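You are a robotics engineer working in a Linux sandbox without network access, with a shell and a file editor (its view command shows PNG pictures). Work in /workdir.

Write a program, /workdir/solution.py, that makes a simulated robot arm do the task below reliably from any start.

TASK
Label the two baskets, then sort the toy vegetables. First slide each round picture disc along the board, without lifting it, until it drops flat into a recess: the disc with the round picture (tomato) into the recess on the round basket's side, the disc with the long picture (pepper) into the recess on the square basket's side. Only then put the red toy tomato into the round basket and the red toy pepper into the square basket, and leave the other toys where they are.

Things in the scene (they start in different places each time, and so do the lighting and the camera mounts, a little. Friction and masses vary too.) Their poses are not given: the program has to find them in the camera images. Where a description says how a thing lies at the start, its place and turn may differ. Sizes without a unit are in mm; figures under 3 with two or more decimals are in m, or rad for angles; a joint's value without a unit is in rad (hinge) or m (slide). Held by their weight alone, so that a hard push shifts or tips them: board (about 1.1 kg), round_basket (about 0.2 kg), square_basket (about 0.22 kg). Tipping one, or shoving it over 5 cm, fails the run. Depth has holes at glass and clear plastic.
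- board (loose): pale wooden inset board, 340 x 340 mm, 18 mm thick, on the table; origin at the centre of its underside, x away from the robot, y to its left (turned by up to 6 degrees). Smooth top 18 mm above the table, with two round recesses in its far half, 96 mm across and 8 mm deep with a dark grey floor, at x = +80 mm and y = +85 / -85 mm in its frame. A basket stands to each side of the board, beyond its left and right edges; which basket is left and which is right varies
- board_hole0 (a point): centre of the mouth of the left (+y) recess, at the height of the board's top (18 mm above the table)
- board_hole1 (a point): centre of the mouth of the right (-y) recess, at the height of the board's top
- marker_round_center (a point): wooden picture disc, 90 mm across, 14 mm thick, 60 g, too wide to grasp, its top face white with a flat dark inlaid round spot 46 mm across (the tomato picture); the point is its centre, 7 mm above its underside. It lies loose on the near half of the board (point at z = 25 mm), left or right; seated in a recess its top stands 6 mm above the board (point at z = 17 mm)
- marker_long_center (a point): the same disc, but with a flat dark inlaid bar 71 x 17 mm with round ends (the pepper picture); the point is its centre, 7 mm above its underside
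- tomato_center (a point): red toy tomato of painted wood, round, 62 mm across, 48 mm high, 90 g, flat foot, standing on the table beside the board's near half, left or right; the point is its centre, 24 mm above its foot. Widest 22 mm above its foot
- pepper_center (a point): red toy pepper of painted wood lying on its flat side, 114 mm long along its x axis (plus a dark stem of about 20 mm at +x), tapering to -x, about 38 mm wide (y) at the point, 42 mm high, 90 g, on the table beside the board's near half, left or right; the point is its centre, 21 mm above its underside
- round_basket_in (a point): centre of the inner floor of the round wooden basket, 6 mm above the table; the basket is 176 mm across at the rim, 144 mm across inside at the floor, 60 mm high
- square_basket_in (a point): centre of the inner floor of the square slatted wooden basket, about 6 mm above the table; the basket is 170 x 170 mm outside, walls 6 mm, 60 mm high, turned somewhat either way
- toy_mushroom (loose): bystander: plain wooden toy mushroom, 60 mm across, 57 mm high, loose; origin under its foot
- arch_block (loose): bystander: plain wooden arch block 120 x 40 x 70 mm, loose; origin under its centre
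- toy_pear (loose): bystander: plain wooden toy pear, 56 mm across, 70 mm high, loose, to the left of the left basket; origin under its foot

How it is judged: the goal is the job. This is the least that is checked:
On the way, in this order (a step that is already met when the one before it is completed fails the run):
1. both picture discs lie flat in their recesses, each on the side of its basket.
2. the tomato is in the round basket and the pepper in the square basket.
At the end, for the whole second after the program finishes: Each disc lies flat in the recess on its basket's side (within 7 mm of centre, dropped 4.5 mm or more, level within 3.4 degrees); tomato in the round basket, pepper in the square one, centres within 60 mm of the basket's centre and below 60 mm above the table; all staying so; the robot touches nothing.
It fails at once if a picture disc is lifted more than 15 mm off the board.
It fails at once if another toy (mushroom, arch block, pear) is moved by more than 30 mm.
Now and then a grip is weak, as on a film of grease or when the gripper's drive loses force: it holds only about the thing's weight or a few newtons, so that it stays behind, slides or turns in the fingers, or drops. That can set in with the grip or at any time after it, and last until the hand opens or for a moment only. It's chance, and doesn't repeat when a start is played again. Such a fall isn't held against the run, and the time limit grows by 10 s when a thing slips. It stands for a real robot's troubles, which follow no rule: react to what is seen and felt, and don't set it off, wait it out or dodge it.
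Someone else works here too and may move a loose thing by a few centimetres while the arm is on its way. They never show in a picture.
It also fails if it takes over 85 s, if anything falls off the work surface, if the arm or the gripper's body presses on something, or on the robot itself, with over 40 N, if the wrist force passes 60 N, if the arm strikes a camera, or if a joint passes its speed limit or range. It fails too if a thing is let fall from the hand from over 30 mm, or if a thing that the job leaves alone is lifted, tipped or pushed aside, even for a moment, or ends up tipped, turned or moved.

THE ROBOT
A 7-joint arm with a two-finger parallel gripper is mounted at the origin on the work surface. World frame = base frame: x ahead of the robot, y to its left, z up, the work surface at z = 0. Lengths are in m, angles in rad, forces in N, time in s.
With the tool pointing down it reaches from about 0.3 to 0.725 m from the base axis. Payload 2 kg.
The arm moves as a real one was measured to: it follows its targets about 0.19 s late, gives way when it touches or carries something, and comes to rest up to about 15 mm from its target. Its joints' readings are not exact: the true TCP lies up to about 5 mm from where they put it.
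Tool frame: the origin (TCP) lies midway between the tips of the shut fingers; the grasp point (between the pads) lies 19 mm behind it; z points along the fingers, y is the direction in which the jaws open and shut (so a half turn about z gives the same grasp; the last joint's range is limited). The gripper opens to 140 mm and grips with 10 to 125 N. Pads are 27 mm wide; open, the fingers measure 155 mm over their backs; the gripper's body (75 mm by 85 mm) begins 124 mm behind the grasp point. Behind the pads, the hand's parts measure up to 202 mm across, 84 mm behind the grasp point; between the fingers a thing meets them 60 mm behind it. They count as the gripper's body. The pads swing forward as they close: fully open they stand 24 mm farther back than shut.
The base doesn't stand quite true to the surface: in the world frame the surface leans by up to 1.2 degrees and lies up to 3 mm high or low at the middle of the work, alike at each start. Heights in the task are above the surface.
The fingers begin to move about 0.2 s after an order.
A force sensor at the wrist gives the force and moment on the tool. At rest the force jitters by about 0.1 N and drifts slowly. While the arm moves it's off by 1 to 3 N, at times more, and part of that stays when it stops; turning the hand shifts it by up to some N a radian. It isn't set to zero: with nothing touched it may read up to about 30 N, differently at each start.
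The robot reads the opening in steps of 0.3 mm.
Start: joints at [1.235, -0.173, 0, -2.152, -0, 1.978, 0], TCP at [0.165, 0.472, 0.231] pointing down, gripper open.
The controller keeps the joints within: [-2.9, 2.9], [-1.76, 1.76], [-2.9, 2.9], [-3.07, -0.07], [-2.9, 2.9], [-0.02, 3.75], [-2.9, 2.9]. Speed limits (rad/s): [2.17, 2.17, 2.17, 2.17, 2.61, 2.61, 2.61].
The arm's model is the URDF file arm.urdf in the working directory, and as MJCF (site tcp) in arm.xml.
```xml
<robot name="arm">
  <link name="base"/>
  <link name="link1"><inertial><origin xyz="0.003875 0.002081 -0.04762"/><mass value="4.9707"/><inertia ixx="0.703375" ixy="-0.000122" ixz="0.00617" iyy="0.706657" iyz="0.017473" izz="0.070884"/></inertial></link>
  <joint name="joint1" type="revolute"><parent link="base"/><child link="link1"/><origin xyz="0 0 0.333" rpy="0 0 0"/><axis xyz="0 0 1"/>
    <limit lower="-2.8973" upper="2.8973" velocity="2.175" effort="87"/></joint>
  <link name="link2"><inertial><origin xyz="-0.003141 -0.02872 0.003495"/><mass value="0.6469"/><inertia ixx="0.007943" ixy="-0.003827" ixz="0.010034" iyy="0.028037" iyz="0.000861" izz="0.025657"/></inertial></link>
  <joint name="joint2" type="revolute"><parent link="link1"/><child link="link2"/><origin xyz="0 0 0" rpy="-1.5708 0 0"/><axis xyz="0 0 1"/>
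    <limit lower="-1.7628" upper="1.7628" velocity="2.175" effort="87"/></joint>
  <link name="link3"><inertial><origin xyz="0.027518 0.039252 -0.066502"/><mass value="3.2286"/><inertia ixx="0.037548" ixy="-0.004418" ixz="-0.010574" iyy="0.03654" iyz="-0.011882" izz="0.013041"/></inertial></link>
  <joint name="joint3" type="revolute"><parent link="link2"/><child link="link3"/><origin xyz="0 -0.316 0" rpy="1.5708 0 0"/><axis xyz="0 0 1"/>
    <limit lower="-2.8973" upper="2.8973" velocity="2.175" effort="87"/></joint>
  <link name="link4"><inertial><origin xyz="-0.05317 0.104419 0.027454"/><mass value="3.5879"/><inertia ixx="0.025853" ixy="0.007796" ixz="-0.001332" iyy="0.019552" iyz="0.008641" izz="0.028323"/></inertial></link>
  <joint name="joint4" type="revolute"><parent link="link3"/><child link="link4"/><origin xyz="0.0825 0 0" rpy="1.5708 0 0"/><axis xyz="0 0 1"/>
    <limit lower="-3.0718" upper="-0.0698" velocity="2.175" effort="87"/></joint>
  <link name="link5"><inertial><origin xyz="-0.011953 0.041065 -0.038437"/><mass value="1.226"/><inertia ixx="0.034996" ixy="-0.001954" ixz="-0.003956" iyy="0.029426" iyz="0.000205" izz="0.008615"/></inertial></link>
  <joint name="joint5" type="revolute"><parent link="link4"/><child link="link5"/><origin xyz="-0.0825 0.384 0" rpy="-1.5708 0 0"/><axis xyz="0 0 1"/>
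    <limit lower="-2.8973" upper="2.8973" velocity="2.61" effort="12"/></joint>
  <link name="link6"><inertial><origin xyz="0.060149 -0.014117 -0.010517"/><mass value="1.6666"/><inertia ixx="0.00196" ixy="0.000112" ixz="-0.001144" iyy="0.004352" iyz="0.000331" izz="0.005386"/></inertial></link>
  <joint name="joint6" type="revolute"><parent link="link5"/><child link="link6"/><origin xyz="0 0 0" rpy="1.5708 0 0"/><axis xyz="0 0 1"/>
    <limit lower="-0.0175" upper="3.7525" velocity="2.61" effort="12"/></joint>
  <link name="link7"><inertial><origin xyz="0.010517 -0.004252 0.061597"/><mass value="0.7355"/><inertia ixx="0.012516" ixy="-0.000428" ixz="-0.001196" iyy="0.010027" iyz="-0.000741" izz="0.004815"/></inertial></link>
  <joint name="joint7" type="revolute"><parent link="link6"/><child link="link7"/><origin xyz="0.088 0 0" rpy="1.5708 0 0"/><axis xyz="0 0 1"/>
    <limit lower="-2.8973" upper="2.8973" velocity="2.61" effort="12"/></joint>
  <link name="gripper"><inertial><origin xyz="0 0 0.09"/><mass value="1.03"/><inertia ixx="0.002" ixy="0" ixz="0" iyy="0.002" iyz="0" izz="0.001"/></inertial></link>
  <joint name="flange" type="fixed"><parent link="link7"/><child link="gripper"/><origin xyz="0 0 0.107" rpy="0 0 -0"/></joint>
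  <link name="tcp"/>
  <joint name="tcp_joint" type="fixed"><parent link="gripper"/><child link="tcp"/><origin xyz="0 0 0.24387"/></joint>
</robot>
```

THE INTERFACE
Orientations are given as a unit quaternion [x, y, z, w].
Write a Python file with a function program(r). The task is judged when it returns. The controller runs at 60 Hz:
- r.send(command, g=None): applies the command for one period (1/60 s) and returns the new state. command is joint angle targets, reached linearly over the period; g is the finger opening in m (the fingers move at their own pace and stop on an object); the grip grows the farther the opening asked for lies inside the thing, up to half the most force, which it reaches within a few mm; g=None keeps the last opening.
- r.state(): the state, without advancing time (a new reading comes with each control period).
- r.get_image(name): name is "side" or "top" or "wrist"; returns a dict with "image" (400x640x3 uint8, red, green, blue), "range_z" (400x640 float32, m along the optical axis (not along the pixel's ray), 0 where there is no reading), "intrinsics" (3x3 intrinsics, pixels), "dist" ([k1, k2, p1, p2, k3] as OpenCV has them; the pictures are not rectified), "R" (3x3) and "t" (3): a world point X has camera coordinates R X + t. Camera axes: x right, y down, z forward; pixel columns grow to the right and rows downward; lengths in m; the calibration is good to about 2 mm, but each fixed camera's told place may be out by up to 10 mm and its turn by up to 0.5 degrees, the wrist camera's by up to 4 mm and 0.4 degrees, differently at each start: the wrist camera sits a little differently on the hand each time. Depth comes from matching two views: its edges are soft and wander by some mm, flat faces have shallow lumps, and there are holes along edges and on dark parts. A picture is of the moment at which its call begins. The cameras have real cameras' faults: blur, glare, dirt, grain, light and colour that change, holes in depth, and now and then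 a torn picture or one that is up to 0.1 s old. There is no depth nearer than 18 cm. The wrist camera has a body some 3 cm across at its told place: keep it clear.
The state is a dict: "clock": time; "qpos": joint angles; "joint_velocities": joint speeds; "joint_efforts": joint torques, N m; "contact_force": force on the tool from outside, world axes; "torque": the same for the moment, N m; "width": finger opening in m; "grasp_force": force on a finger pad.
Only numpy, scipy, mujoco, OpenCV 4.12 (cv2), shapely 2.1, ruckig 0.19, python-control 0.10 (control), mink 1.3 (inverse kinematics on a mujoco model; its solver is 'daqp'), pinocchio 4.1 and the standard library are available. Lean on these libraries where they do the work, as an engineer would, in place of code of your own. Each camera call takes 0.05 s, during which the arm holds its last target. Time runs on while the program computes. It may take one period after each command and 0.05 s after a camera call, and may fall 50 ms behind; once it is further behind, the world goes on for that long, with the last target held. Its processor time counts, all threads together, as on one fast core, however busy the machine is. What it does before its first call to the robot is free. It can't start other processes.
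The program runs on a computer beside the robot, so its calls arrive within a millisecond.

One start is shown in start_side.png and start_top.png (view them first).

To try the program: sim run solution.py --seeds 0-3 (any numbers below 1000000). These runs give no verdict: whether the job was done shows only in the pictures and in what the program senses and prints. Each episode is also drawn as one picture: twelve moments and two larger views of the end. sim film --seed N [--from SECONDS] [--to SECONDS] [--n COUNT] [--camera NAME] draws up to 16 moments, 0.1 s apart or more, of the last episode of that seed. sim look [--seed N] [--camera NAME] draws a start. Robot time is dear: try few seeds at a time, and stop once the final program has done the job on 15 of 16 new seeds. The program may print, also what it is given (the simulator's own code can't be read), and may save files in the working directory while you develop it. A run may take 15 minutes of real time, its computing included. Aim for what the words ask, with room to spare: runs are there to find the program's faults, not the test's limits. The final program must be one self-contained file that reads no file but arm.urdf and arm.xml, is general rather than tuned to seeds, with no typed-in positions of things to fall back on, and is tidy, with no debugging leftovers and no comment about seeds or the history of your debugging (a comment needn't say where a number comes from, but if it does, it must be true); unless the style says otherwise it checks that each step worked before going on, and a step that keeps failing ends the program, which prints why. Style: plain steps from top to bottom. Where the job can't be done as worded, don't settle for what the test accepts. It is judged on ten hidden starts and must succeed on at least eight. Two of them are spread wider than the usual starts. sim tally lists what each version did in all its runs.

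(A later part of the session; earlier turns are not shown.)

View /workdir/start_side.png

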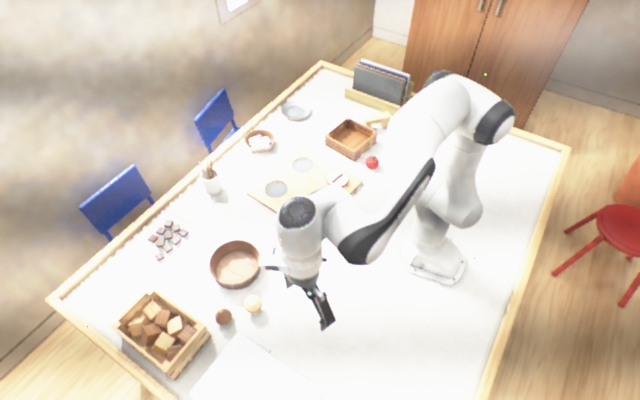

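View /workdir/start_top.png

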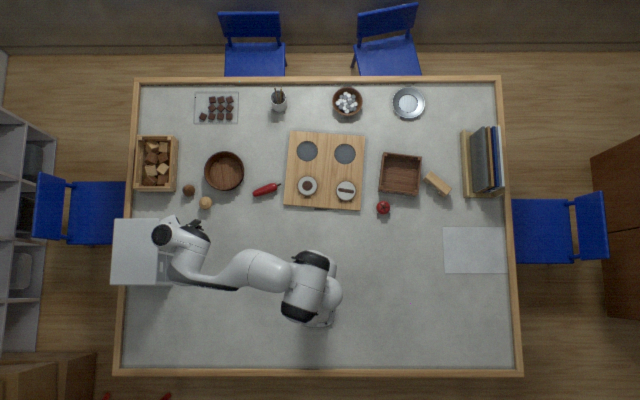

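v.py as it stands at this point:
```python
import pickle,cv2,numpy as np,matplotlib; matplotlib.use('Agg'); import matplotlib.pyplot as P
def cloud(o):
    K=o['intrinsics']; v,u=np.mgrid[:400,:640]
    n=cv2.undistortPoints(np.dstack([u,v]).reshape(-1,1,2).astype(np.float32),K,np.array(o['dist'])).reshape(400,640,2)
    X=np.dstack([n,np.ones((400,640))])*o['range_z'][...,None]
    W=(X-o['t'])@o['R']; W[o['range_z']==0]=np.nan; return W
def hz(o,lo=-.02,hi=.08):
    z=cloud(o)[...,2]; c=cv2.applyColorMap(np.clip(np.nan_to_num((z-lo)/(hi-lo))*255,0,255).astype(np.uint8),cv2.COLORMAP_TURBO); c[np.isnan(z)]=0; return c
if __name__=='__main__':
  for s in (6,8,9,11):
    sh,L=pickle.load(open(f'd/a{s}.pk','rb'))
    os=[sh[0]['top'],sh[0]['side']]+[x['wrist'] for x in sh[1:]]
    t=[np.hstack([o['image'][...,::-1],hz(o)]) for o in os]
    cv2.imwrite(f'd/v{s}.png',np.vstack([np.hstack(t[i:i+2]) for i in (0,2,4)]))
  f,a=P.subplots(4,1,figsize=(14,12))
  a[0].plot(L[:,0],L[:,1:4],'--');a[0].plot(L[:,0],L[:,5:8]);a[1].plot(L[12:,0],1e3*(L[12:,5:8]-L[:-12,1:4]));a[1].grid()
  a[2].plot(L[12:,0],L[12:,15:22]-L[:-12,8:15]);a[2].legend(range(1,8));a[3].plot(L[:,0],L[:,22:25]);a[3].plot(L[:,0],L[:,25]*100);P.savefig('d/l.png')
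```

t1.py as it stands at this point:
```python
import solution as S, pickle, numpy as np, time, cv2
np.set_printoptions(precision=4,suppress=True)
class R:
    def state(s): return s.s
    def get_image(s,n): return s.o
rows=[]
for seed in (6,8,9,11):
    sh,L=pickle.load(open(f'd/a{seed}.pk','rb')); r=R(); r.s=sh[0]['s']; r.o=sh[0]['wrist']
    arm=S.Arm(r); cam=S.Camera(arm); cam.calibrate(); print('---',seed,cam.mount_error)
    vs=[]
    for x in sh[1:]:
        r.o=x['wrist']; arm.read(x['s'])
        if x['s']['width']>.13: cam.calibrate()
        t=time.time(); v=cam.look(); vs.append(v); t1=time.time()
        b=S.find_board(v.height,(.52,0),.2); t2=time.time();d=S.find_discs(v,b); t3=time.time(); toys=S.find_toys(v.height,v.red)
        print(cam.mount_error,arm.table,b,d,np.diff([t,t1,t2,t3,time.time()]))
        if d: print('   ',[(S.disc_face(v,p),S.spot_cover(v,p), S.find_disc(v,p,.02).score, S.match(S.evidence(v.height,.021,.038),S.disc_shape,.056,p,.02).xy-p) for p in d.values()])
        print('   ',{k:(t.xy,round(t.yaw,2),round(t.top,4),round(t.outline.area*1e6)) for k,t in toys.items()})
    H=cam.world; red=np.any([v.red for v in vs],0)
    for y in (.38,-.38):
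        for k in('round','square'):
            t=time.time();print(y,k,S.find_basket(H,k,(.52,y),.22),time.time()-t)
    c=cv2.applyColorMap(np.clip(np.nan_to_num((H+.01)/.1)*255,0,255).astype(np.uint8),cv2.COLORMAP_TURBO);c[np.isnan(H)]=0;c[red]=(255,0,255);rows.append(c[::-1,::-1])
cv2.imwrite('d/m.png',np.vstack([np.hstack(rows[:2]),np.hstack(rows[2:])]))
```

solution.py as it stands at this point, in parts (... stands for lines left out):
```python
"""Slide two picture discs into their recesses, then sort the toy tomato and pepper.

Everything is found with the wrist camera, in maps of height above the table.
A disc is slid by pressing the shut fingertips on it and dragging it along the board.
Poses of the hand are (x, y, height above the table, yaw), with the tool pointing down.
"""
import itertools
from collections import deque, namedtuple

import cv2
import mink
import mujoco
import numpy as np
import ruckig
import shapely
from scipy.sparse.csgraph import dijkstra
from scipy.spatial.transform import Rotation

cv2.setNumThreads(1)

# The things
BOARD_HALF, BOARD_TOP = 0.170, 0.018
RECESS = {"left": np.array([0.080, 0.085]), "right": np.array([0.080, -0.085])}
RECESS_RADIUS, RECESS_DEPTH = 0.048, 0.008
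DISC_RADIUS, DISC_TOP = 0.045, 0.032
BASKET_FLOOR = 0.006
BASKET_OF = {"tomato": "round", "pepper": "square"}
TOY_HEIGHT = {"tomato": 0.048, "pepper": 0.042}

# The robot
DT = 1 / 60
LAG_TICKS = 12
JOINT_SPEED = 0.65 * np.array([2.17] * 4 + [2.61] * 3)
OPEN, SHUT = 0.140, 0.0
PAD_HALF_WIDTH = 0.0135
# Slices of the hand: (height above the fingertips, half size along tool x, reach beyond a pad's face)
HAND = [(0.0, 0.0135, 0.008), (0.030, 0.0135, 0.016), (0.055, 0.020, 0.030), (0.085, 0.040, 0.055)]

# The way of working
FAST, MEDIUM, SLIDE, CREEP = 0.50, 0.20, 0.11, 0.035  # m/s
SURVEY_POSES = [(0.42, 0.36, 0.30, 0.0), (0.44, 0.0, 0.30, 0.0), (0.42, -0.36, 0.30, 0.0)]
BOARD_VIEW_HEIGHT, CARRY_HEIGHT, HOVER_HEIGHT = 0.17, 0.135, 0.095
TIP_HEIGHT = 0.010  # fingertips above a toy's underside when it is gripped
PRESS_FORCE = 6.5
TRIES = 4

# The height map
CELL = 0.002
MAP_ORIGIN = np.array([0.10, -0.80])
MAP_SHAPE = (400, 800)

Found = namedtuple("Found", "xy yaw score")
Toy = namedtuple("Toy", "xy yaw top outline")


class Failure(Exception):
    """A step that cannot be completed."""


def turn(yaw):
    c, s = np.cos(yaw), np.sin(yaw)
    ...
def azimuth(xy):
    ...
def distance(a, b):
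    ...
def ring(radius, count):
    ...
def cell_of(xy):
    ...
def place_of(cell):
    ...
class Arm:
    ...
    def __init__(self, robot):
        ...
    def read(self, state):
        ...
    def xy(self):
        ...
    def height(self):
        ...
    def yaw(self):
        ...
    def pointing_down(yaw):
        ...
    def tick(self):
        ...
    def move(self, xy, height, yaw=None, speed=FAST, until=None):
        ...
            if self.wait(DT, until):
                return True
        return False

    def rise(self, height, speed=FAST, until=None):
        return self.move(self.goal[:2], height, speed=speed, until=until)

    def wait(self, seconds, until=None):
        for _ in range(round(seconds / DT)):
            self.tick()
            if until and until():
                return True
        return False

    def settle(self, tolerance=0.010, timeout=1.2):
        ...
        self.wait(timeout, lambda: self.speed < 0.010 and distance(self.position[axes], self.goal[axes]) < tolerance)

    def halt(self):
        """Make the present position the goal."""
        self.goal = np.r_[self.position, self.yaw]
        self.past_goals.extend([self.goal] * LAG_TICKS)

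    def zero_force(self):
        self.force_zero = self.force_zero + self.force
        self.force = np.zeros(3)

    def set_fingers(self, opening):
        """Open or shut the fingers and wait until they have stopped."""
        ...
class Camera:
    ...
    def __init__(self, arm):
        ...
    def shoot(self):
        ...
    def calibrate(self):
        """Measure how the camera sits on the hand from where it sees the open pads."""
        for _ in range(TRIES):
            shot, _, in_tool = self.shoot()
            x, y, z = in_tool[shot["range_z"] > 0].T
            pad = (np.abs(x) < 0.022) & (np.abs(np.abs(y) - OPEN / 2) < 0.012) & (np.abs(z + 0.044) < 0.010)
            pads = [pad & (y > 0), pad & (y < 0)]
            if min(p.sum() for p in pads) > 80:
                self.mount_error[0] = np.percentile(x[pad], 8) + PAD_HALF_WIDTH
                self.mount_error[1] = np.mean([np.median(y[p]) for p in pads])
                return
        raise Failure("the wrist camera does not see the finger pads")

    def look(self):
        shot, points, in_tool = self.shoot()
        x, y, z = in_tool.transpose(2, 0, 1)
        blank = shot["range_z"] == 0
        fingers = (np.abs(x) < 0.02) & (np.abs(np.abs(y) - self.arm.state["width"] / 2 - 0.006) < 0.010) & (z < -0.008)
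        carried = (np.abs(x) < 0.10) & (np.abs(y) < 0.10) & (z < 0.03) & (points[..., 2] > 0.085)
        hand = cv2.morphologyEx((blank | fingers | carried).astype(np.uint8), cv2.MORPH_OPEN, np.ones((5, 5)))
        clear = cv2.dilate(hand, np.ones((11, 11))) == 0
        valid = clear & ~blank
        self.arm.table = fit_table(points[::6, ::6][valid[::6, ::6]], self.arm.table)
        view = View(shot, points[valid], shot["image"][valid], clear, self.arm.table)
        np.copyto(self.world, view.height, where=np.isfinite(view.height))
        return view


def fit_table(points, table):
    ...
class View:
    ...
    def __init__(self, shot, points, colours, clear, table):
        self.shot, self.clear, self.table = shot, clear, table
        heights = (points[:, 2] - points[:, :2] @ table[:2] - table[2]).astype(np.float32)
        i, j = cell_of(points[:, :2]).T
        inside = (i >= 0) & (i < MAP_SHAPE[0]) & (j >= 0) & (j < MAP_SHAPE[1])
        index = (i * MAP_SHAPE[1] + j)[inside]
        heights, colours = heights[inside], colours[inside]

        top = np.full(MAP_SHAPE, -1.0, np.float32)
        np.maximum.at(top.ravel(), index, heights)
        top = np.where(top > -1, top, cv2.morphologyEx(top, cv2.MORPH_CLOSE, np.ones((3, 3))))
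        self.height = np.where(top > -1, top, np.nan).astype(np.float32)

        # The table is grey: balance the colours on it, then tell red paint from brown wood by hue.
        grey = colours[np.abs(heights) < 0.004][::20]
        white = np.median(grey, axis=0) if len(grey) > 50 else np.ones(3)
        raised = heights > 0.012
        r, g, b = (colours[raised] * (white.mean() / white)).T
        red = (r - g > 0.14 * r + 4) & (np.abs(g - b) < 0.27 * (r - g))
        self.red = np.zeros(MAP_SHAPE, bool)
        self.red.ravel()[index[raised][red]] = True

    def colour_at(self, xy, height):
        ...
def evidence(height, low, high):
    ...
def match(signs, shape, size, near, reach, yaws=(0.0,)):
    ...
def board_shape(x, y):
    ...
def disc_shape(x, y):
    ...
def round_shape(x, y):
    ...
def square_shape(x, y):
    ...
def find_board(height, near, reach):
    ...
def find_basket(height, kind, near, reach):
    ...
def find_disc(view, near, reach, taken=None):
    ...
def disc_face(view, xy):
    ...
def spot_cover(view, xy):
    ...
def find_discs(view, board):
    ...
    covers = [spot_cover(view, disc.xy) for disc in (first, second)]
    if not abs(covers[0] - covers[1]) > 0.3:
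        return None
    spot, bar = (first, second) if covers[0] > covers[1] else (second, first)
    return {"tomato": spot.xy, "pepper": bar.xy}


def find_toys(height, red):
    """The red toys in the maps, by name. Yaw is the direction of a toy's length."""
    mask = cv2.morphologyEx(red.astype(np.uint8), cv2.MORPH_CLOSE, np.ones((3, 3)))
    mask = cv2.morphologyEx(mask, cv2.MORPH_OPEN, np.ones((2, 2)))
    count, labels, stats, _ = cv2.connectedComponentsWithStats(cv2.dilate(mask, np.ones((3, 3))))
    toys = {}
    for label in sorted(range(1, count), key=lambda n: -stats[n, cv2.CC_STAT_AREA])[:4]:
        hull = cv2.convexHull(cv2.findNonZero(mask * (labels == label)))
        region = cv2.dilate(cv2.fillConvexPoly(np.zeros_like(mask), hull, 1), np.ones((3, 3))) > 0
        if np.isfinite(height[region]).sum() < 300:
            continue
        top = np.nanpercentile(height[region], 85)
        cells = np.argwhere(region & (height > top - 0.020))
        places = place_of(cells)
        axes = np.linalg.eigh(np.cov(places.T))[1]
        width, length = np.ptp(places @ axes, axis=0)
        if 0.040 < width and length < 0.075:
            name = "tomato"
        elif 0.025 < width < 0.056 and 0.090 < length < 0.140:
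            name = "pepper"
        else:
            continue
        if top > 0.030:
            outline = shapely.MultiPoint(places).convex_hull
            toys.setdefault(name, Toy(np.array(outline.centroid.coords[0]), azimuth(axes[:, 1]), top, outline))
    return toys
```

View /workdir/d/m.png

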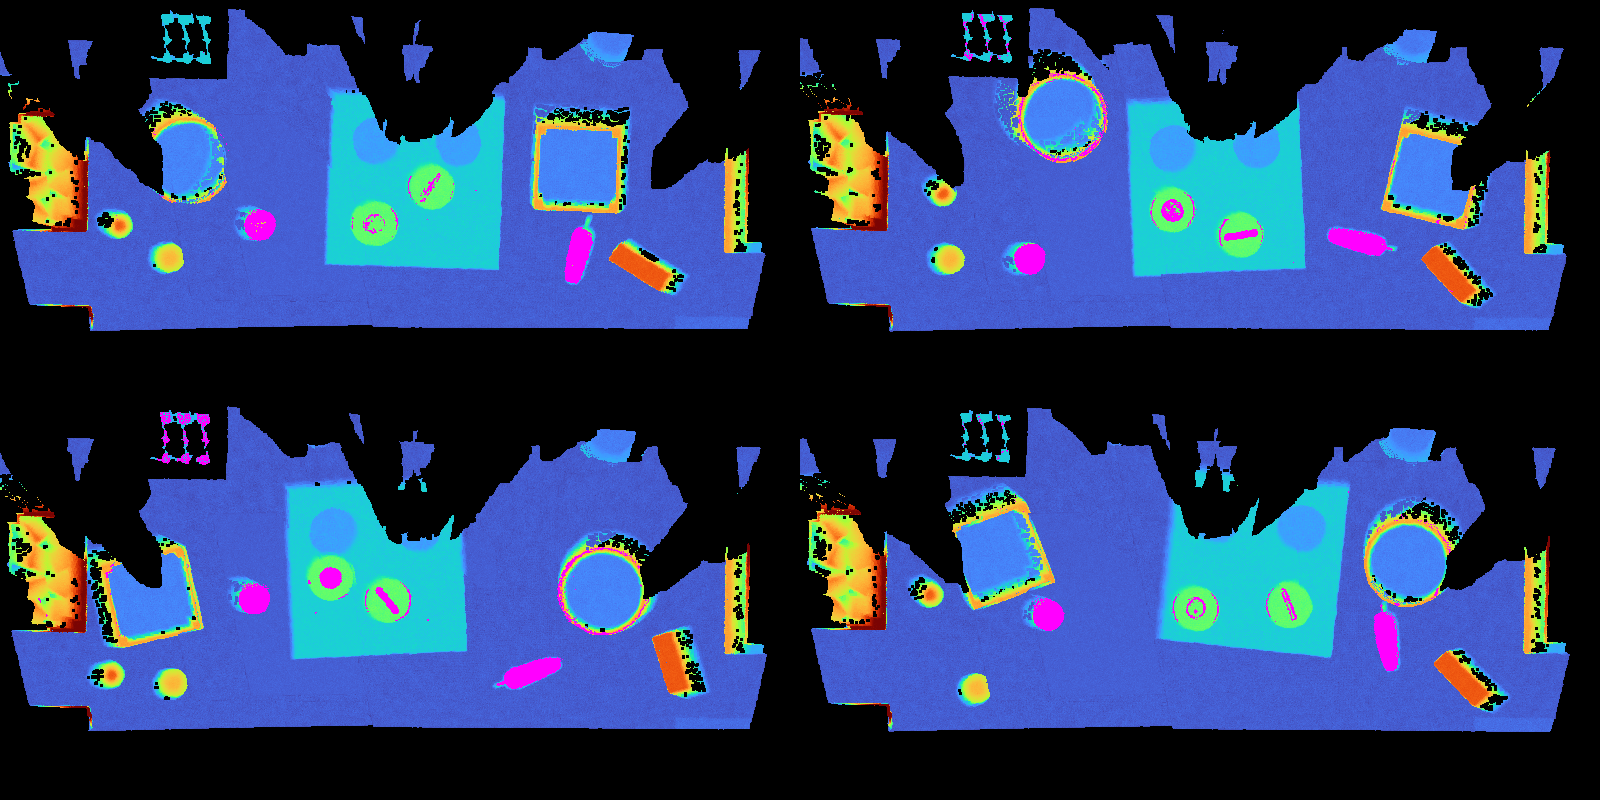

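```bash
cd /workdir; python - <<'E'
s=open('solution.py').read()
s=s.replace("import itertools\n","").replace("from scipy.sparse.csgraph import dijkstra\n","")
s=s.replace('''        valid = clear & ~blank
''','''        depth = np.where(blank, cv2.medianBlur(shot["range_z"], 3), shot["range_z"])
        step = cv2.morphologyEx(depth, cv2.MORPH_GRADIENT, np.ones((3, 3)))
        valid = clear & ~blank & (step < 0.025 * depth)  # soft edges would smear into the shadows behind things
''')
s=s.replace('''        if top > 0.030:
''','''        around = cv2.dilate(region.astype(np.uint8), np.ones((13, 13))) > region
        if top - np.percentile(np.nan_to_num(height[around]), 25) > 0.022:  # not a flat inlay
''')
s=s.replace("np.abs(g - b) < 0.27 * (r - g)","np.abs(g - b) < 0.22 * (r - g)")
s=s.replace("MORPH_OPEN, np.ones((2, 2))","MORPH_OPEN, np.ones((3, 3))")
s+='''

# ---------------------------------------------------------------- planning

def grid_on_board(step):
    line = np.arange(-0.130, 0.131, step)
    return np.dstack(np.meshgrid(line, line)).reshape(-1, 2)


def passes(start, ends, keep_outs):
    """Which straight slides from start stay out of the circles, or at least go no deeper into them."""
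    along = np.atleast_2d(ends) - start
    free = np.ones(len(along), bool)
    for centre, radius in keep_outs:
        share = np.clip(along @ (centre - start) / np.maximum((along ** 2).sum(axis=1), 1e-9), 0, 1)
        gap = np.linalg.norm(start + share[:, None] * along - centre, axis=1)
        free &= gap > min(radius, distance(start, centre) - 0.001)
    return free


def route(start, recess, other_disc):
    """(length, waypoints) of the shortest slide with at most one corner, in the board's frame."""
    if distance(other_disc, recess) < 2 * DISC_RADIUS + 0.010:
        return np.inf, []
    keep_outs = [(other_disc, DISC_GAP), (recess * [1, -1], RECESS_GAP)]
    if passes(start, recess, keep_outs)[0]:
        return distance(start, recess), [recess]
    corners = grid_on_board(0.010)
    lengths = np.linalg.norm(corners - start, axis=1) + np.linalg.norm(corners - recess, axis=1) + 0.05
    lengths[~(passes(start, corners, keep_outs) & passes(recess, corners, keep_outs))] = np.inf
    return lengths.min(), [corners[lengths.argmin()], recess]


def next_slide(discs, recesses, loose):
    """(disc, waypoints, whether they end in its recess), in the board's frame.

    If the discs block each other, the slide only parks one out of the other's way.
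    """
    pairs = [(a, b) for a in loose for b in discs if a != b]
    options = []
    for name, other in pairs:
        length, waypoints = route(discs[name], recesses[name], discs[other])
        options.append((length, name, waypoints, True))
    if min(option[0] for option in options) == np.inf:
        spots = grid_on_board(0.020)
        for name, other in pairs:
            keep_outs = [(discs[other], DISC_GAP)] + [(recess, RECESS_GAP) for recess in recesses.values()]
            for spot in spots[passes(discs[name], spots, keep_outs)]:
                if distance(spot, recesses[other]) > DISC_GAP + 0.010:
                    length = route(discs[other], recesses[other], spot)[0]
                    options.append((length + distance(discs[name], spot) + distance(spot, recesses[name]),
                                    name, [spot], False))
    length, *slide = min(options, key=lambda option: option[0])
    if length == np.inf:
        raise Failure("there is no free way for the discs")
    return slide


def hand_clearance(obstacles, xy, height, yaw, opening):
    """Smallest level gap between the hand and the obstacle points (x, y, height)."""
    local = np.abs((obstacles[:, :2] - xy) @ turn(yaw))
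    gap = 1.0
    for above, half_x, reach in HAND:
        beyond = local[obstacles[:, 2] > height + above - 0.003] - [half_x, opening / 2 + reach]
        gaps = np.hypot(*np.maximum(beyond, 0).T) + np.minimum(beyond.max(axis=1), 0)
        gap = min(gap, gaps.min(initial=1.0))
    return gap


def plan_grip(name, toy, world, present_yaw):
    """The grip with the most room round the fingers, near the toy's middle and with little turning."""
    floor = max(toy.top - TOY_HEIGHT[name], 0.0)
    cells = 2 * np.argwhere(world[::2, ::2] > floor + 0.006)
    cells = cells[np.linalg.norm(place_of(cells) - toy.xy, axis=1) < 0.14]
    cells = cells[~shapely.contains_xy(toy.outline.buffer(0.008), *place_of(cells).T)]
    obstacles = np.c_[place_of(cells), world[tuple(cells.T)]]
    outline = np.array(toy.outline.exterior.coords) - toy.xy

    if name == "tomato":
        poses = [(yaw, 0.0, 0.0) for yaw in present_yaw + np.radians(np.arange(-180, 180, 10))]
    else:
        poses = [(toy.yaw + half_turns * np.pi + skew, shift, 0.02 * abs(skew) + 0.2 * abs(shift))
                 for half_turns in range(-2, 3) for skew in (0, -0.15, 0.15) for shift in (0, -0.012, 0.012, -0.024, 0.024)]
    grips = []
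    for yaw, shift, cost in poses:
        if abs(yaw - azimuth(toy.xy)) > 1.9:
            continue
        xy = toy.xy + turn(yaw) @ [shift, 0]
        width = np.ptp(outline @ turn(yaw)[:, 1])
        for spare in (0.014, 0.009, 0.005):
            opening = width + 2 * spare
            room = min(spare, hand_clearance(obstacles, xy, floor + TIP_HEIGHT, yaw, opening) - 0.002)
            merit = room - cost - 0.001 * abs(yaw - present_yaw)
            grips.append((merit, Grip(xy, floor, yaw, opening, room)))
            if room == spare:
                break
    return max(grips, key=lambda entry: entry[0])[1]


# ---------------------------------------------------------------- the job

class Job:
    """The steps of the job, and what is known of where things are."""

    def __init__(self, robot):
        self.arm = Arm(robot)
        self.camera = Camera(self.arm)
        self.board, self.baskets, self.toys = None, {}, {}

    def say(self, text):
        print(f"{self.arm.state['clock']:5.1f} s  {text}")

    def look_from(self, xy, height, yaw, opening):
        """Go there, staying above everything on the way, and take a picture at rest."""
        arm = self.arm
        xy = xy * np.clip(np.hypot(*xy), *REACH) / np.hypot(*xy)
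        if arm.height < HOVER_HEIGHT - 0.015:
            arm.rise(HOVER_HEIGHT)
        arm.opening = opening
        arm.move(xy, height, yaw)
        arm.settle()
        return self.camera.look()

    def survey(self):
        """Find the board, the baskets and the toys, and with the baskets each disc's recess."""
        for _ in range(2):
            sightings = []
            for x, y, height, yaw in SURVEY_POSES:
                view = self.look_from(np.array([x, y]), height, yaw, OPEN)
                sightings += [(-abs(toy.xy[1] - y), name, toy.xy) for name, toy in find_toys(view).items()]
            self.toys = {name: xy for _, name, xy in sorted(sightings, key=lambda entry: entry[0])}
            world = self.camera.world
            self.board = find_board(world, np.mean(SURVEY_POSES, axis=0)[:2] + [0.08, 0], 0.22)
            layouts = [{kind: find_basket(world, kind, self.board.xy + [0, side * 0.42], 0.25)
                        for kind, side in (("round", round_side), ("square", -round_side))} for round_side in (1, -1)]
            self.baskets = max(layouts, key=lambda layout: sum(basket.score for basket in layout.values()))
            if len(self.toys) == 2 and min(found.score for found in (self.board, *self.baskets.values())) > 0.3:
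                return
        raise Failure("cannot find the board, both baskets and both red toys")

    def recess_of(self, name):
        """Where the disc with this toy's picture belongs, in the board's frame."""
        return RECESS["left" if self.baskets[BASKET_OF[name]].xy[1] > self.board.xy[1] else "right"]

    # The discs

    def inspect_board(self):
        """Both discs' places in the board's frame, and the names of those not yet seated."""
        for attempt in range(TRIES):
            view = self.look_from(self.board.xy + [0.02, 0], BOARD_VIEW_HEIGHT + 0.03 * attempt, self.board.yaw, OPEN)
            board = find_board(view.height, self.board.xy, 0.07)
            if board.score < 0.35:
                continue
            self.board = board
            places = find_discs(view, board)
            if places is None:
                continue
            discs, loose = {}, []
            for name, xy in places.items():
                discs[name] = (xy - board.xy) @ turn(board.yaw)
                top, tilt = disc_face(view, xy)
                sunk = top < DISC_TOP - 0.0055 and tilt < 0.04
                if sunk and distance(discs[name], self.recess_of(name)) > RECESS_RADIUS:
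                    raise Failure(f"the {name} disc lies in the wrong recess and cannot be slid out")
                if not sunk:
                    loose.append(name)
            return discs, loose
        raise Failure("cannot make out the board and its two discs")

    def press_on_disc(self, xy):
        """Put the shut fingertips on the disc at xy. False if it is no longer there."""
        arm = self.arm
        arm.opening = SHUT
        arm.move(xy, DISC_TOP + 0.030)
        arm.settle(0.005)
        disc = find_disc(self.camera.look(), xy, 0.04)
        if disc.score < 0.3 or distance(disc.xy, xy) > 0.008:
            return False
        arm.zero_force()
        arm.move(disc.xy, DISC_TOP + 0.008, speed=MEDIUM)
        if not arm.move(disc.xy, DISC_TOP - 0.030, speed=CREEP, until=lambda: arm.force[2] > 3.0):
            return False
        arm.pressing = True
        arm.wait(0.3)
        return arm.height > BOARD_TOP + 0.003

    def disc_under_fingers(self):
        """The pressed disc's place relative to the fingertips, or None if they are not well on it."""
        disc = find_disc(self.camera.look(), self.arm.xy, 0.03)
        offset = disc.xy - self.arm.xy
        return offset if disc.score > 0.25 and np.hypot(*offset) < 0.020 else None

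    def drag_disc(self, waypoints, into_recess):
        """Drag the pressed disc through the waypoints; at a recess, work it round until it drops."""
        arm = self.arm
        stops = list(waypoints)
        if into_recess:
            leg = stops[-1] - (stops[-2] if len(stops) > 1 else arm.xy)
            if np.hypot(*leg) > 0.04:
                stops.insert(-1, stops[-1] - 0.025 * leg / np.hypot(*leg))
        jammed = lambda: np.hypot(*arm.force[:2]) > 14
        for stop in stops:
            offset = self.disc_under_fingers()
            if offset is None:
                return
            print('  off',offset*1e3,'h',arm.height,'F',arm.force) #DBG
            last = into_recess and stop is stops[-1]
            sliding_height = arm.height
            if arm.slide(stop - offset, CREEP if last else SLIDE, jammed):
                return
            arm.settle(0.0015 if last else 0.005, 0.8)
        print('  end',(arm.xy+offset-stop)*1e3,'dh',arm.height-sliding_height,'F',arm.force) #DBG
        if into_recess:
            dropped = lambda: arm.height < sliding_height - 0.006
            for step in np.vstack([ring(0.005, 6), ring(0.009, 8)]):
                if dropped() or arm.slide(stop - offset + step, CREEP, lambda: dropped() or jammed()):
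                    break
                print('  wiggle',step,arm.height-sliding_height) #DBG
        print('  seated offset vs recess',(arm.xy+self.disc_under_fingers()-stop)*1e3) #DBG

    def seat_discs(self):
        for strokes in range(2 * TRIES + 1):
            discs, loose = self.inspect_board()
            print('  discs',discs,loose,self.board) #DBG
            if not loose:
                return self.say("both discs lie flat in their recesses")
            if strokes == 2 * TRIES:
                raise Failure(f"the {loose[0]} disc will not drop into its recess")
            name, waypoints, into_recess = next_slide(discs, {n: self.recess_of(n) for n in discs}, loose)
            self.say(f"sliding the {name} disc " + ("to its recess" if into_recess else "out of the way"))
            start, *waypoints = [self.board.xy + turn(self.board.yaw) @ p for p in (discs[name], *waypoints)]
            if self.press_on_disc(start):
                self.drag_disc(waypoints, into_recess)
            else:
                self.say("the disc is not where it was")
            self.arm.pressing = False
            self.arm.halt()
            self.arm.rise(DISC_TOP + 0.030)

    # The toys

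    def inspect_toy(self, name):
        """Look at a toy from above; if it is gone, search from higher up and then everywhere."""
        for attempt in range(TRIES):
            if attempt == 2:
                self.survey()
            xy = self.toys[name]
            view = self.look_from(xy, SURVEY_POSES[0][2] if attempt == 1 else TOY_VIEW_HEIGHT, self.easy_yaw(xy), OPEN)
            self.update_basket(name, view)
            toy = find_toys(view).get(name)
            if toy:
                self.toys[name] = toy.xy
                return toy
        raise Failure(f"cannot find the {name}")

    def easy_yaw(self, xy):
        """The yaw nearest to the present one that leaves the wrist well within its range at xy."""
        return np.clip(self.arm.yaw, azimuth(xy) - 1.2, azimuth(xy) + 1.2)

    def update_basket(self, name, view):
        kind = BASKET_OF[name]
        basket = find_basket(view.height, kind, self.baskets[kind].xy, 0.07)
        print('  basket',basket,self.baskets[kind].xy) #DBG
        if basket.score > 0.3:
            self.baskets[kind] = basket
        return basket.score > 0.3

    def pick(self, name, toy):
        """Grip the toy. Returns the grip, or None if this try failed."""
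        arm = self.arm
        grip = plan_grip(name, toy, self.camera.world, arm.yaw)
        for _ in range(TRIES):
            arm.opening = grip.opening
            arm.move(grip.xy, grip.floor + HOVER_HEIGHT, grip.yaw)
            arm.settle(0.003)
            toy = find_toys(self.camera.look()).get(name)
            if toy is None:
                return None
            self.toys[name] = toy.xy
            planned, grip = grip, plan_grip(name, toy, self.camera.world, arm.yaw)
            print('  grip',grip,toy[:3]) #DBG
            if distance(grip.xy, planned.xy) < 0.008 and abs(grip.yaw - planned.yaw) < 0.12:
                break
        else:
            return None
        if grip.room < -0.004:
            self.say(f"no room for the fingers beside the {name}")
            return None

        arm.zero_force()
        arm.opening = grip.opening
        blocked = lambda: arm.force[2] > 7.0
        arm.move(grip.xy, toy.top + 0.020, grip.yaw, MEDIUM)
        arm.settle(min(max(grip.room / 3, 0.0015), 0.004), 0.8)
        if arm.rise(grip.floor + TIP_HEIGHT, SLIDE, blocked) or arm.wait(0.3, blocked):
            self.say("the fingers met something on the way down")
            arm.halt()
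            return None
        print('  at grip',(arm.xy-grip.xy)*1e3,arm.height,arm.force) #DBG
        arm.set_fingers(SHUT)
        print('  closed',arm.state['width'],arm.state['grasp_force'],arm.force) #DBG
        if arm.state["width"] < 0.020:
            self.say(f"the fingers missed the {name}")
            arm.set_fingers(grip.opening)
            return None
        return grip

    def place(self, name, grip):
        """Carry the gripped toy to its basket and set it down there. False if it is lost on the way."""
        arm, kind = self.arm, BASKET_OF[name]
        in_hand = (self.toys[name] - grip.xy) @ turn(grip.yaw)
        release_height = BASKET_FLOOR + arm.height - grip.floor - 0.002
        lost = lambda: arm.state["width"] < 0.015
        blocked = lambda: arm.force[2] > 7.0

        def above_basket():
            basket = self.baskets[kind]
            yaw = self.easy_yaw(basket.xy)
            if name == "pepper":  # along a diagonal, where it has the most room
                yaw += (basket.yaw - yaw) % (np.pi / 2) - np.pi / 4
            return basket.xy - turn(yaw) @ in_hand, yaw

        for attempt in range(TRIES):
            xy, yaw = above_basket()
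            if arm.rise(CARRY_HEIGHT, 2 * MEDIUM, lost) or arm.move(xy, CARRY_HEIGHT, yaw, until=lost):
                return False
            arm.settle()
            if lost():
                return False
            if not self.update_basket(name, self.camera.look()) and attempt < TRIES - 1:
                continue
            print('  held',arm.state['width'],arm.state['grasp_force']) #DBG
            arm.zero_force()
            xy, yaw = above_basket()
            arm.move(xy, HOVER_HEIGHT, yaw, MEDIUM)
            if arm.rise(release_height, SLIDE, blocked) or arm.wait(0.3, blocked):
                arm.halt()
            print('  down',arm.height,release_height,arm.force,arm.state['width']) #DBG
            # A second early touch means that the toy has slid or turned and already rests on the floor.
            if arm.height < release_height + (0.020 if attempt == 0 else 0.050):
                arm.set_fingers(max(arm.state["width"] + 0.020, grip.opening - 0.010))
                return True
            self.say(f"the {name} touched something above the basket's floor")
        raise Failure(f"cannot lower the {name} into its basket")

    def sort_toy(self, name):
        for attempt in range(TRIES + 2):
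            toy = self.inspect_toy(name)
            if distance(toy.xy, self.baskets[BASKET_OF[name]].xy) < 0.050 and toy.top < 0.075:
                return self.say(f"the {name} lies in the {BASKET_OF[name]} basket")
            if attempt > TRIES:
                raise Failure(f"cannot get the {name} into its basket")
            self.say(f"fetching the {name}")
            grip = self.pick(name, toy)
            if grip is None:
                continue
            if not self.place(name, grip):
                self.say(f"the {name} slipped out of the fingers")
                self.arm.stop()
            self.toys[name] = self.arm.xy


def program(r):
    job = Job(r)
    try:
        job.camera.calibrate()
        job.survey()
        print(job.board,job.baskets,job.toys) #DBG
        job.seat_discs()
        for name in sorted(BASKET_OF, key=lambda n: distance(job.toys[n], job.arm.xy)):
            job.sort_toy(name)
        job.seat_discs()
        job.say("done")
    except Failure as failure:
        job.say(f"giving up: {failure}")
'''
s=s.replace('''def find_toys(height, red):
    """The red toys in the maps, by name. Yaw is the direction of a toy's length."""
    mask = cv2.morphologyEx(red.astype''','''def find_toys(view):
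    """The red toys in view, by name. Yaw is the direction of a toy's length."""
    height = view.height
    mask = cv2.morphologyEx(view.red.astype''')
s=s.replace('''Toy = namedtuple("Toy", "xy yaw top outline")
''','''Toy = namedtuple("Toy", "xy yaw top outline")
Grip = namedtuple("Grip", "xy floor yaw opening room")
''')
s=s.replace("BOARD_VIEW_HEIGHT, CARRY_HEIGHT, HOVER_HEIGHT = 0.17, 0.135, 0.095","BOARD_VIEW_HEIGHT, TOY_VIEW_HEIGHT, CARRY_HEIGHT, HOVER_HEIGHT = 0.17, 0.16, 0.135, 0.095")
s=s.replace("PRESS_FORCE = 6.5\n","PRESS_FORCE = 6.5\nDISC_GAP, RECESS_GAP = 0.108, 0.070  # a sliding disc's centre keeps this far from the other disc's, and a wrong recess's\n")
s=s.replace("OPEN, SHUT =","REACH = (0.30, 0.725)\nOPEN, SHUT =")
s=s.replace('''    def wait(self, seconds''','''    def slide(self, xy, speed, until):
        """Move sideways, keeping the goal's height above the table."""
        return self.move(xy, self.goal[2] - self.table @ np.r_[self.goal[:2], 1], speed=speed, until=until)

    def wait(self, seconds''')
s=s.replace('''    def zero_force''','''    def stop(self):
        """Let the hand run out after a move that was cut short."""
        self.wait(0.4)

    def zero_force''')
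s=s.replace("self.mount_error[0] = np","self.mount_error[0] += np").replace("self.mount_error[1] = np","self.mount_error[1] += np")
open('solution.py','w').write(s)
E
sed -i 's/S.find_toys(v.height,v.red)/S.find_toys(v)/' t1.py; python t1.py | sed 's/np.float..//g;s/array//g' | grep -v '^    \[' | cut -c1-230
cat > mk.py <<'E'
# dev wrapper: solution + recording
s=open('solution.py').read()
s+='''
_program=program
def program(r):
    import pickle,time
    np.set_printoptions(precision=4,suppress=True,legacy='1.25')
    log=[];shots=[];A=[]
    t0=Arm.tick; l0=Camera.look
    def tick(a):
        t0(a); log.append(np.r_[a.state['clock'],a.goal,a.position,a.height,a.force,a.trim,a.state['width'],a.state['grasp_force'],a.pressing,a.pace])
    def look(c):
        v=l0(c); shots.append(dict(o=v.shot,s=c.arm.state,me=c.mount_error.copy(),table=c.arm.table)); return v
    Arm.tick=tick; Camera.look=look
    try: _program(r)
    finally:
        n='d/r%d.pkl'%(int(time.time()*10)%1000000); print(n); pickle.dump((shots,np.array(log)),open(n,'wb'))
'''
open('dev.py','w').write(s)
E
cat > pl.py <<'E'
from v import *
import sys
sh,L=pickle.load(open(sys.argv[1],'rb'))
if len(sys.argv)>2: a,b=map(float,sys.argv[2:4]); L=L[(L[:,0]>a)&(L[:,0]<b)]; sh=[x for x in sh if a<x['s']['clock']<b]
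f,a=P.subplots(5,1,figsize=(18,13),sharex=True);t=L[:,0]
a[0].plot(t,L[:,5:7]);a[1].plot(t,L[:,8]*1e3);a[1].set_ylim(0,70);a[2].plot(t,L[:,9:12]);a[3].plot(t[12:],1e3*(L[12:,5:8]-L[:-12,1:4]));a[3].set_ylim(-20,20);a[4].plot(t,L[:,18]*1e3,t,L[:,19])
for x in a:x.grid()
P.tight_layout();P.savefig('d/l.png')
ims=[cv2.putText(cv2.resize(np.ascontiguousarray(x['o']['image'][...,::-1]),(400,250)),'%d %.1f'%(i,x['s']['clock']),(5,20),0,.6,(0,0,255),2) for i,x in enumerate(sh)]
ims+=[ims[0]*0]*(-len(ims)%5);cv2.imwrite('d/m.png',np.vstack([np.hstack(ims[i:i+5]) for i in range(0,len(ims),5)]))
E
```

```text
--- 6 [ 0.     -0.0009  0.    ]
[-0.     -0.0009  0.    ] [ 0.0199 -0.0203 -0.0027] Found(xy=([ 0.5361, -0.0314]), yaw=(-0.039396725309426076), score=(0.25772744)) None [0.033  0.0644 0.0091 0.0037]
    {'tomato': (([0.447 , 0.2829]), (-2.92), (0.0491), 2158)}
[-0.     -0.0009  0.    ] [ 0.0149 -0.0222 -0.0034] Found(xy=([ 0.5367, -0.0339]), yaw=(-0.03358016257307398), score=(0.55302626)) {'tomato': ([0.4507, 0.0522]), 'pepper': ([ 0.5281, -0.0653])} [0.0235 0.0604 0.0057 0.0052]
    {'tomato': (([0.4491, 0.2721]), (2.85), (0.0494), 2082)}
[-0.     -0.0009  0.    ] [ 0.0157 -0.0202 -0.0039] Found(xy=([ 0.536 , -0.0295]), yaw=(-0.028127096432024042), score=(0.37309158)) {'tomato': ([0.4558, 0.0511]), 'pepper': ([ 0.5271, -0.0575])} [0.0248 0.0608 0.0061 0.0031]
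    {}
[ 0.0001 -0.0009  0.    ] [ 0.0097 -0.0213 -0.0037] Found(xy=([ 0.536 , -0.0351]), yaw=(-0.03590394936844603), score=(0.43161643)) {'tomato': ([0.4508, 0.0511]), 'pepper': ([ 0.5243, -0.0615])} [0.0211 0.0603 0.0059 0.0036]
    {'pepper': (([ 0.3892, -0.358 ]), (2.88), (0.0403), 3362)}
0.38 round Found(xy=([0.5761, 0.4228]), yaw=(0.0), score=(0.2482368)) 0.0020232200622558594
0.38 square Found(xy=([0.5752, 0.4227]), yaw=(-0.6787168419009559), score=(0.15941705)) 0.0346827507019043
-0.38 round Found(xy=([ 0.5626, -0.3565]), yaw=(0.0), score=(0.33139202)) 0.002163410186767578
-0.38 square Found(xy=([ 0.562, -0.356]), yaw=(-0.016167060066274677), score=(0.6832705)) 0.03249382972717285
--- 8 [0.0011 0.0015 0.    ]
[0.0011 0.0014 0.    ] [ 0.0189 -0.0148 -0.0078] Found(xy=([ 0.5224, -0.0329]), yaw=(0.03692125818983707), score=(0.27624413)) None [0.0233 0.0617 0.004  0.0041]
    {'tomato': (([0.3795, 0.3411]), (1.28), (0.0493), 2262)}
[0.0011 0.0014 0.    ] [ 0.0144 -0.0167 -0.0069] Found(xy=([ 0.5244, -0.0342]), yaw=(0.040550763433516754), score=(0.57193756)) {'tomato': ([0.4751, 0.0569]), 'pepper': ([ 0.4279, -0.0861])} [0.021  0.0611 0.0058 0.0052]
    {'pepper': (([ 0.4152, -0.3088]), (1.3), (0.0405), 3024)}
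[0.0011 0.0014 0.    ] [ 0.015 -0.015 -0.007] Found(xy=([ 0.5241, -0.0315]), yaw=(0.0472895379687228), score=(0.37971476)) {'tomato': ([0.4804, 0.0553]), 'pepper': ([ 0.431 , -0.0827])} [0.022  0.0598 0.0061 0.0017]
    {}
[0.0011 0.0015 0.    ] [ 0.0089 -0.0157 -0.0052] Found(xy=([ 0.526 , -0.0352]), yaw=(0.04429627168452574), score=(0.45045707)) {'tomato': ([0.4787, 0.057 ]), 'pepper': ([ 0.4281, -0.0801])} [0.0216 0.0591 0.0061 0.0045]
    {'pepper': (([ 0.4149, -0.3167]), (1.34), (0.0403), 3350)}
0.38 round Found(xy=([0.662, 0.274]), yaw=(0.0), score=(0.60826313)) 0.0020296573638916016
0.38 square Found(xy=([0.6611, 0.2746]), yaw=(0.43772691687644266), score=(0.24767046)) 0.030690908432006836
-0.38 round Found(xy=([ 0.5424, -0.4675]), yaw=(0.0), score=(0.26049787)) 0.002217531204223633
-0.38 square Found(xy=([ 0.5427, -0.4674]), yaw=(-0.22126070209866225), score=(0.4440115)) 0.03037238121032715
--- 9 [-0.0002 -0.0015  0.    ]
[-0.0002 -0.0015  0.    ] [ 0.0134 -0.017  -0.004 ] Found(xy=([0.5593, 0.0446]), yaw=(0.045139191959484556), score=(0.41647547)) None [0.0197 0.0627 0.005  0.0042]
    {'tomato': (([0.4973, 0.2908]), (1.13), (0.049), 2196)}
[-0.0002 -0.0015  0.    ] [ 0.0089 -0.0186 -0.0036] Found(xy=([0.5596, 0.0439]), yaw=(0.04234426268335936), score=(0.4906142)) {'tomato': ([0.5405, 0.1368]), 'pepper': ([0.4998, 0.0257])} [0.0204 0.0611 0.0063 0.0083]
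    {'pepper': (([ 0.3548, -0.2593]), (1.94), (0.0408), 3478), 'tomato': (([0.4993, 0.2828]), (2.76), (0.0496), 2122)}
[-0.0002 -0.0015  0.    ] [ 0.0094 -0.0171 -0.0038] Found(xy=([0.56 , 0.047]), yaw=(0.04957710357522321), score=(0.3036939)) None [0.0215 0.0602 0.0046 0.0046]
    {'tomato': (([0.4989, 0.2814]), (3.06), (0.0497), 1850)}
[-0.0002 -0.0015  0.    ] [ 0.0034 -0.0178 -0.0029] Found(xy=([0.5595, 0.0435]), yaw=(0.05563169186109196), score=(0.27164933)) None [0.0198 0.0614 0.0041 0.0042]
    {'pepper': (([ 0.3538, -0.2643]), (1.94), (0.0402), 3506)}
0.38 round Found(xy=([0.5059, 0.4941]), yaw=(0.0), score=(0.23049521)) 0.0022559165954589844
0.38 square Found(xy=([0.5066, 0.4939]), yaw=(0.20943951023931956), score=(0.5116633)) 0.03172183036804199
-0.38 round Found(xy=([ 0.516 , -0.4071]), yaw=(0.0), score=(0.5740552)) 0.002239227294921875
-0.38 square Found(xy=([ 0.4988, -0.5751]), yaw=(-0.00936901146956437), score=(0.25158006)) 0.03045964241027832
--- 11 [ 0.0033 -0.0014  0.    ]
[ 0.0033 -0.0013  0.    ] [ 0.0187 -0.0124 -0.0097] Found(xy=([ 0.5692, -0.1103]), yaw=(-0.11487679613442188), score=(0.1878504)) None [0.02   0.0602 0.0038 0.0035]
    {'tomato': (([0.4618, 0.3039]), (1.46), (0.0494), 2226)}
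[ 0.0033 -0.0013  0.    ] [ 0.0144 -0.0144 -0.0081] Found(xy=([ 0.5714, -0.1125]), yaw=(-0.10598651700030419), score=(0.4882611)) {'tomato': ([0.4825, 0.0035]), 'pepper': ([ 0.4868, -0.1824])} [0.0208 0.0608 0.0058 0.0047]
    {'tomato': (([0.4645, 0.2955]), (2.97), (0.0492), 2082)}
[ 0.0033 -0.0013  0.    ] [ 0.0148 -0.0124 -0.0086] Found(xy=([ 0.5716, -0.109 ]), yaw=(-0.09551718986545316), score=(0.24078196)) {'tomato': ([0.4835, 0.0101]), 'pepper': ([ 0.4851, -0.181 ])} [0.0217 0.0606 0.0061 0.0028]
    {}
[ 0.0033 -0.0013  0.    ] [ 0.0089 -0.0135 -0.0057] Found(xy=([ 0.5718, -0.1117]), yaw=(-0.10778047442734845), score=(0.502642)) {'tomato': ([0.483, 0.008]), 'pepper': ([ 0.4908, -0.1801])} [0.0206 0.0597 0.0056 0.0033]
    {'pepper': (([ 0.4151, -0.3755]), (-3.01), (0.0404), 3318)}
0.38 round Found(xy=([0.5826, 0.3997]), yaw=(0.0), score=(0.2426599)) 0.0020661354064941406
0.38 square Found(xy=([0.5842, 0.3987]), yaw=(0.3490658503988659), score=(0.44283843)) 0.03138899803161621
-0.38 round Found(xy=([ 0.572, -0.416]), yaw=(0.0), score=(0.5222677)) 0.0022406578063964844
-0.38 square Found(xy=([ 0.4766, -0.5737]), yaw=(0.0), score=(0.26214975)) 0.031227588653564453
```

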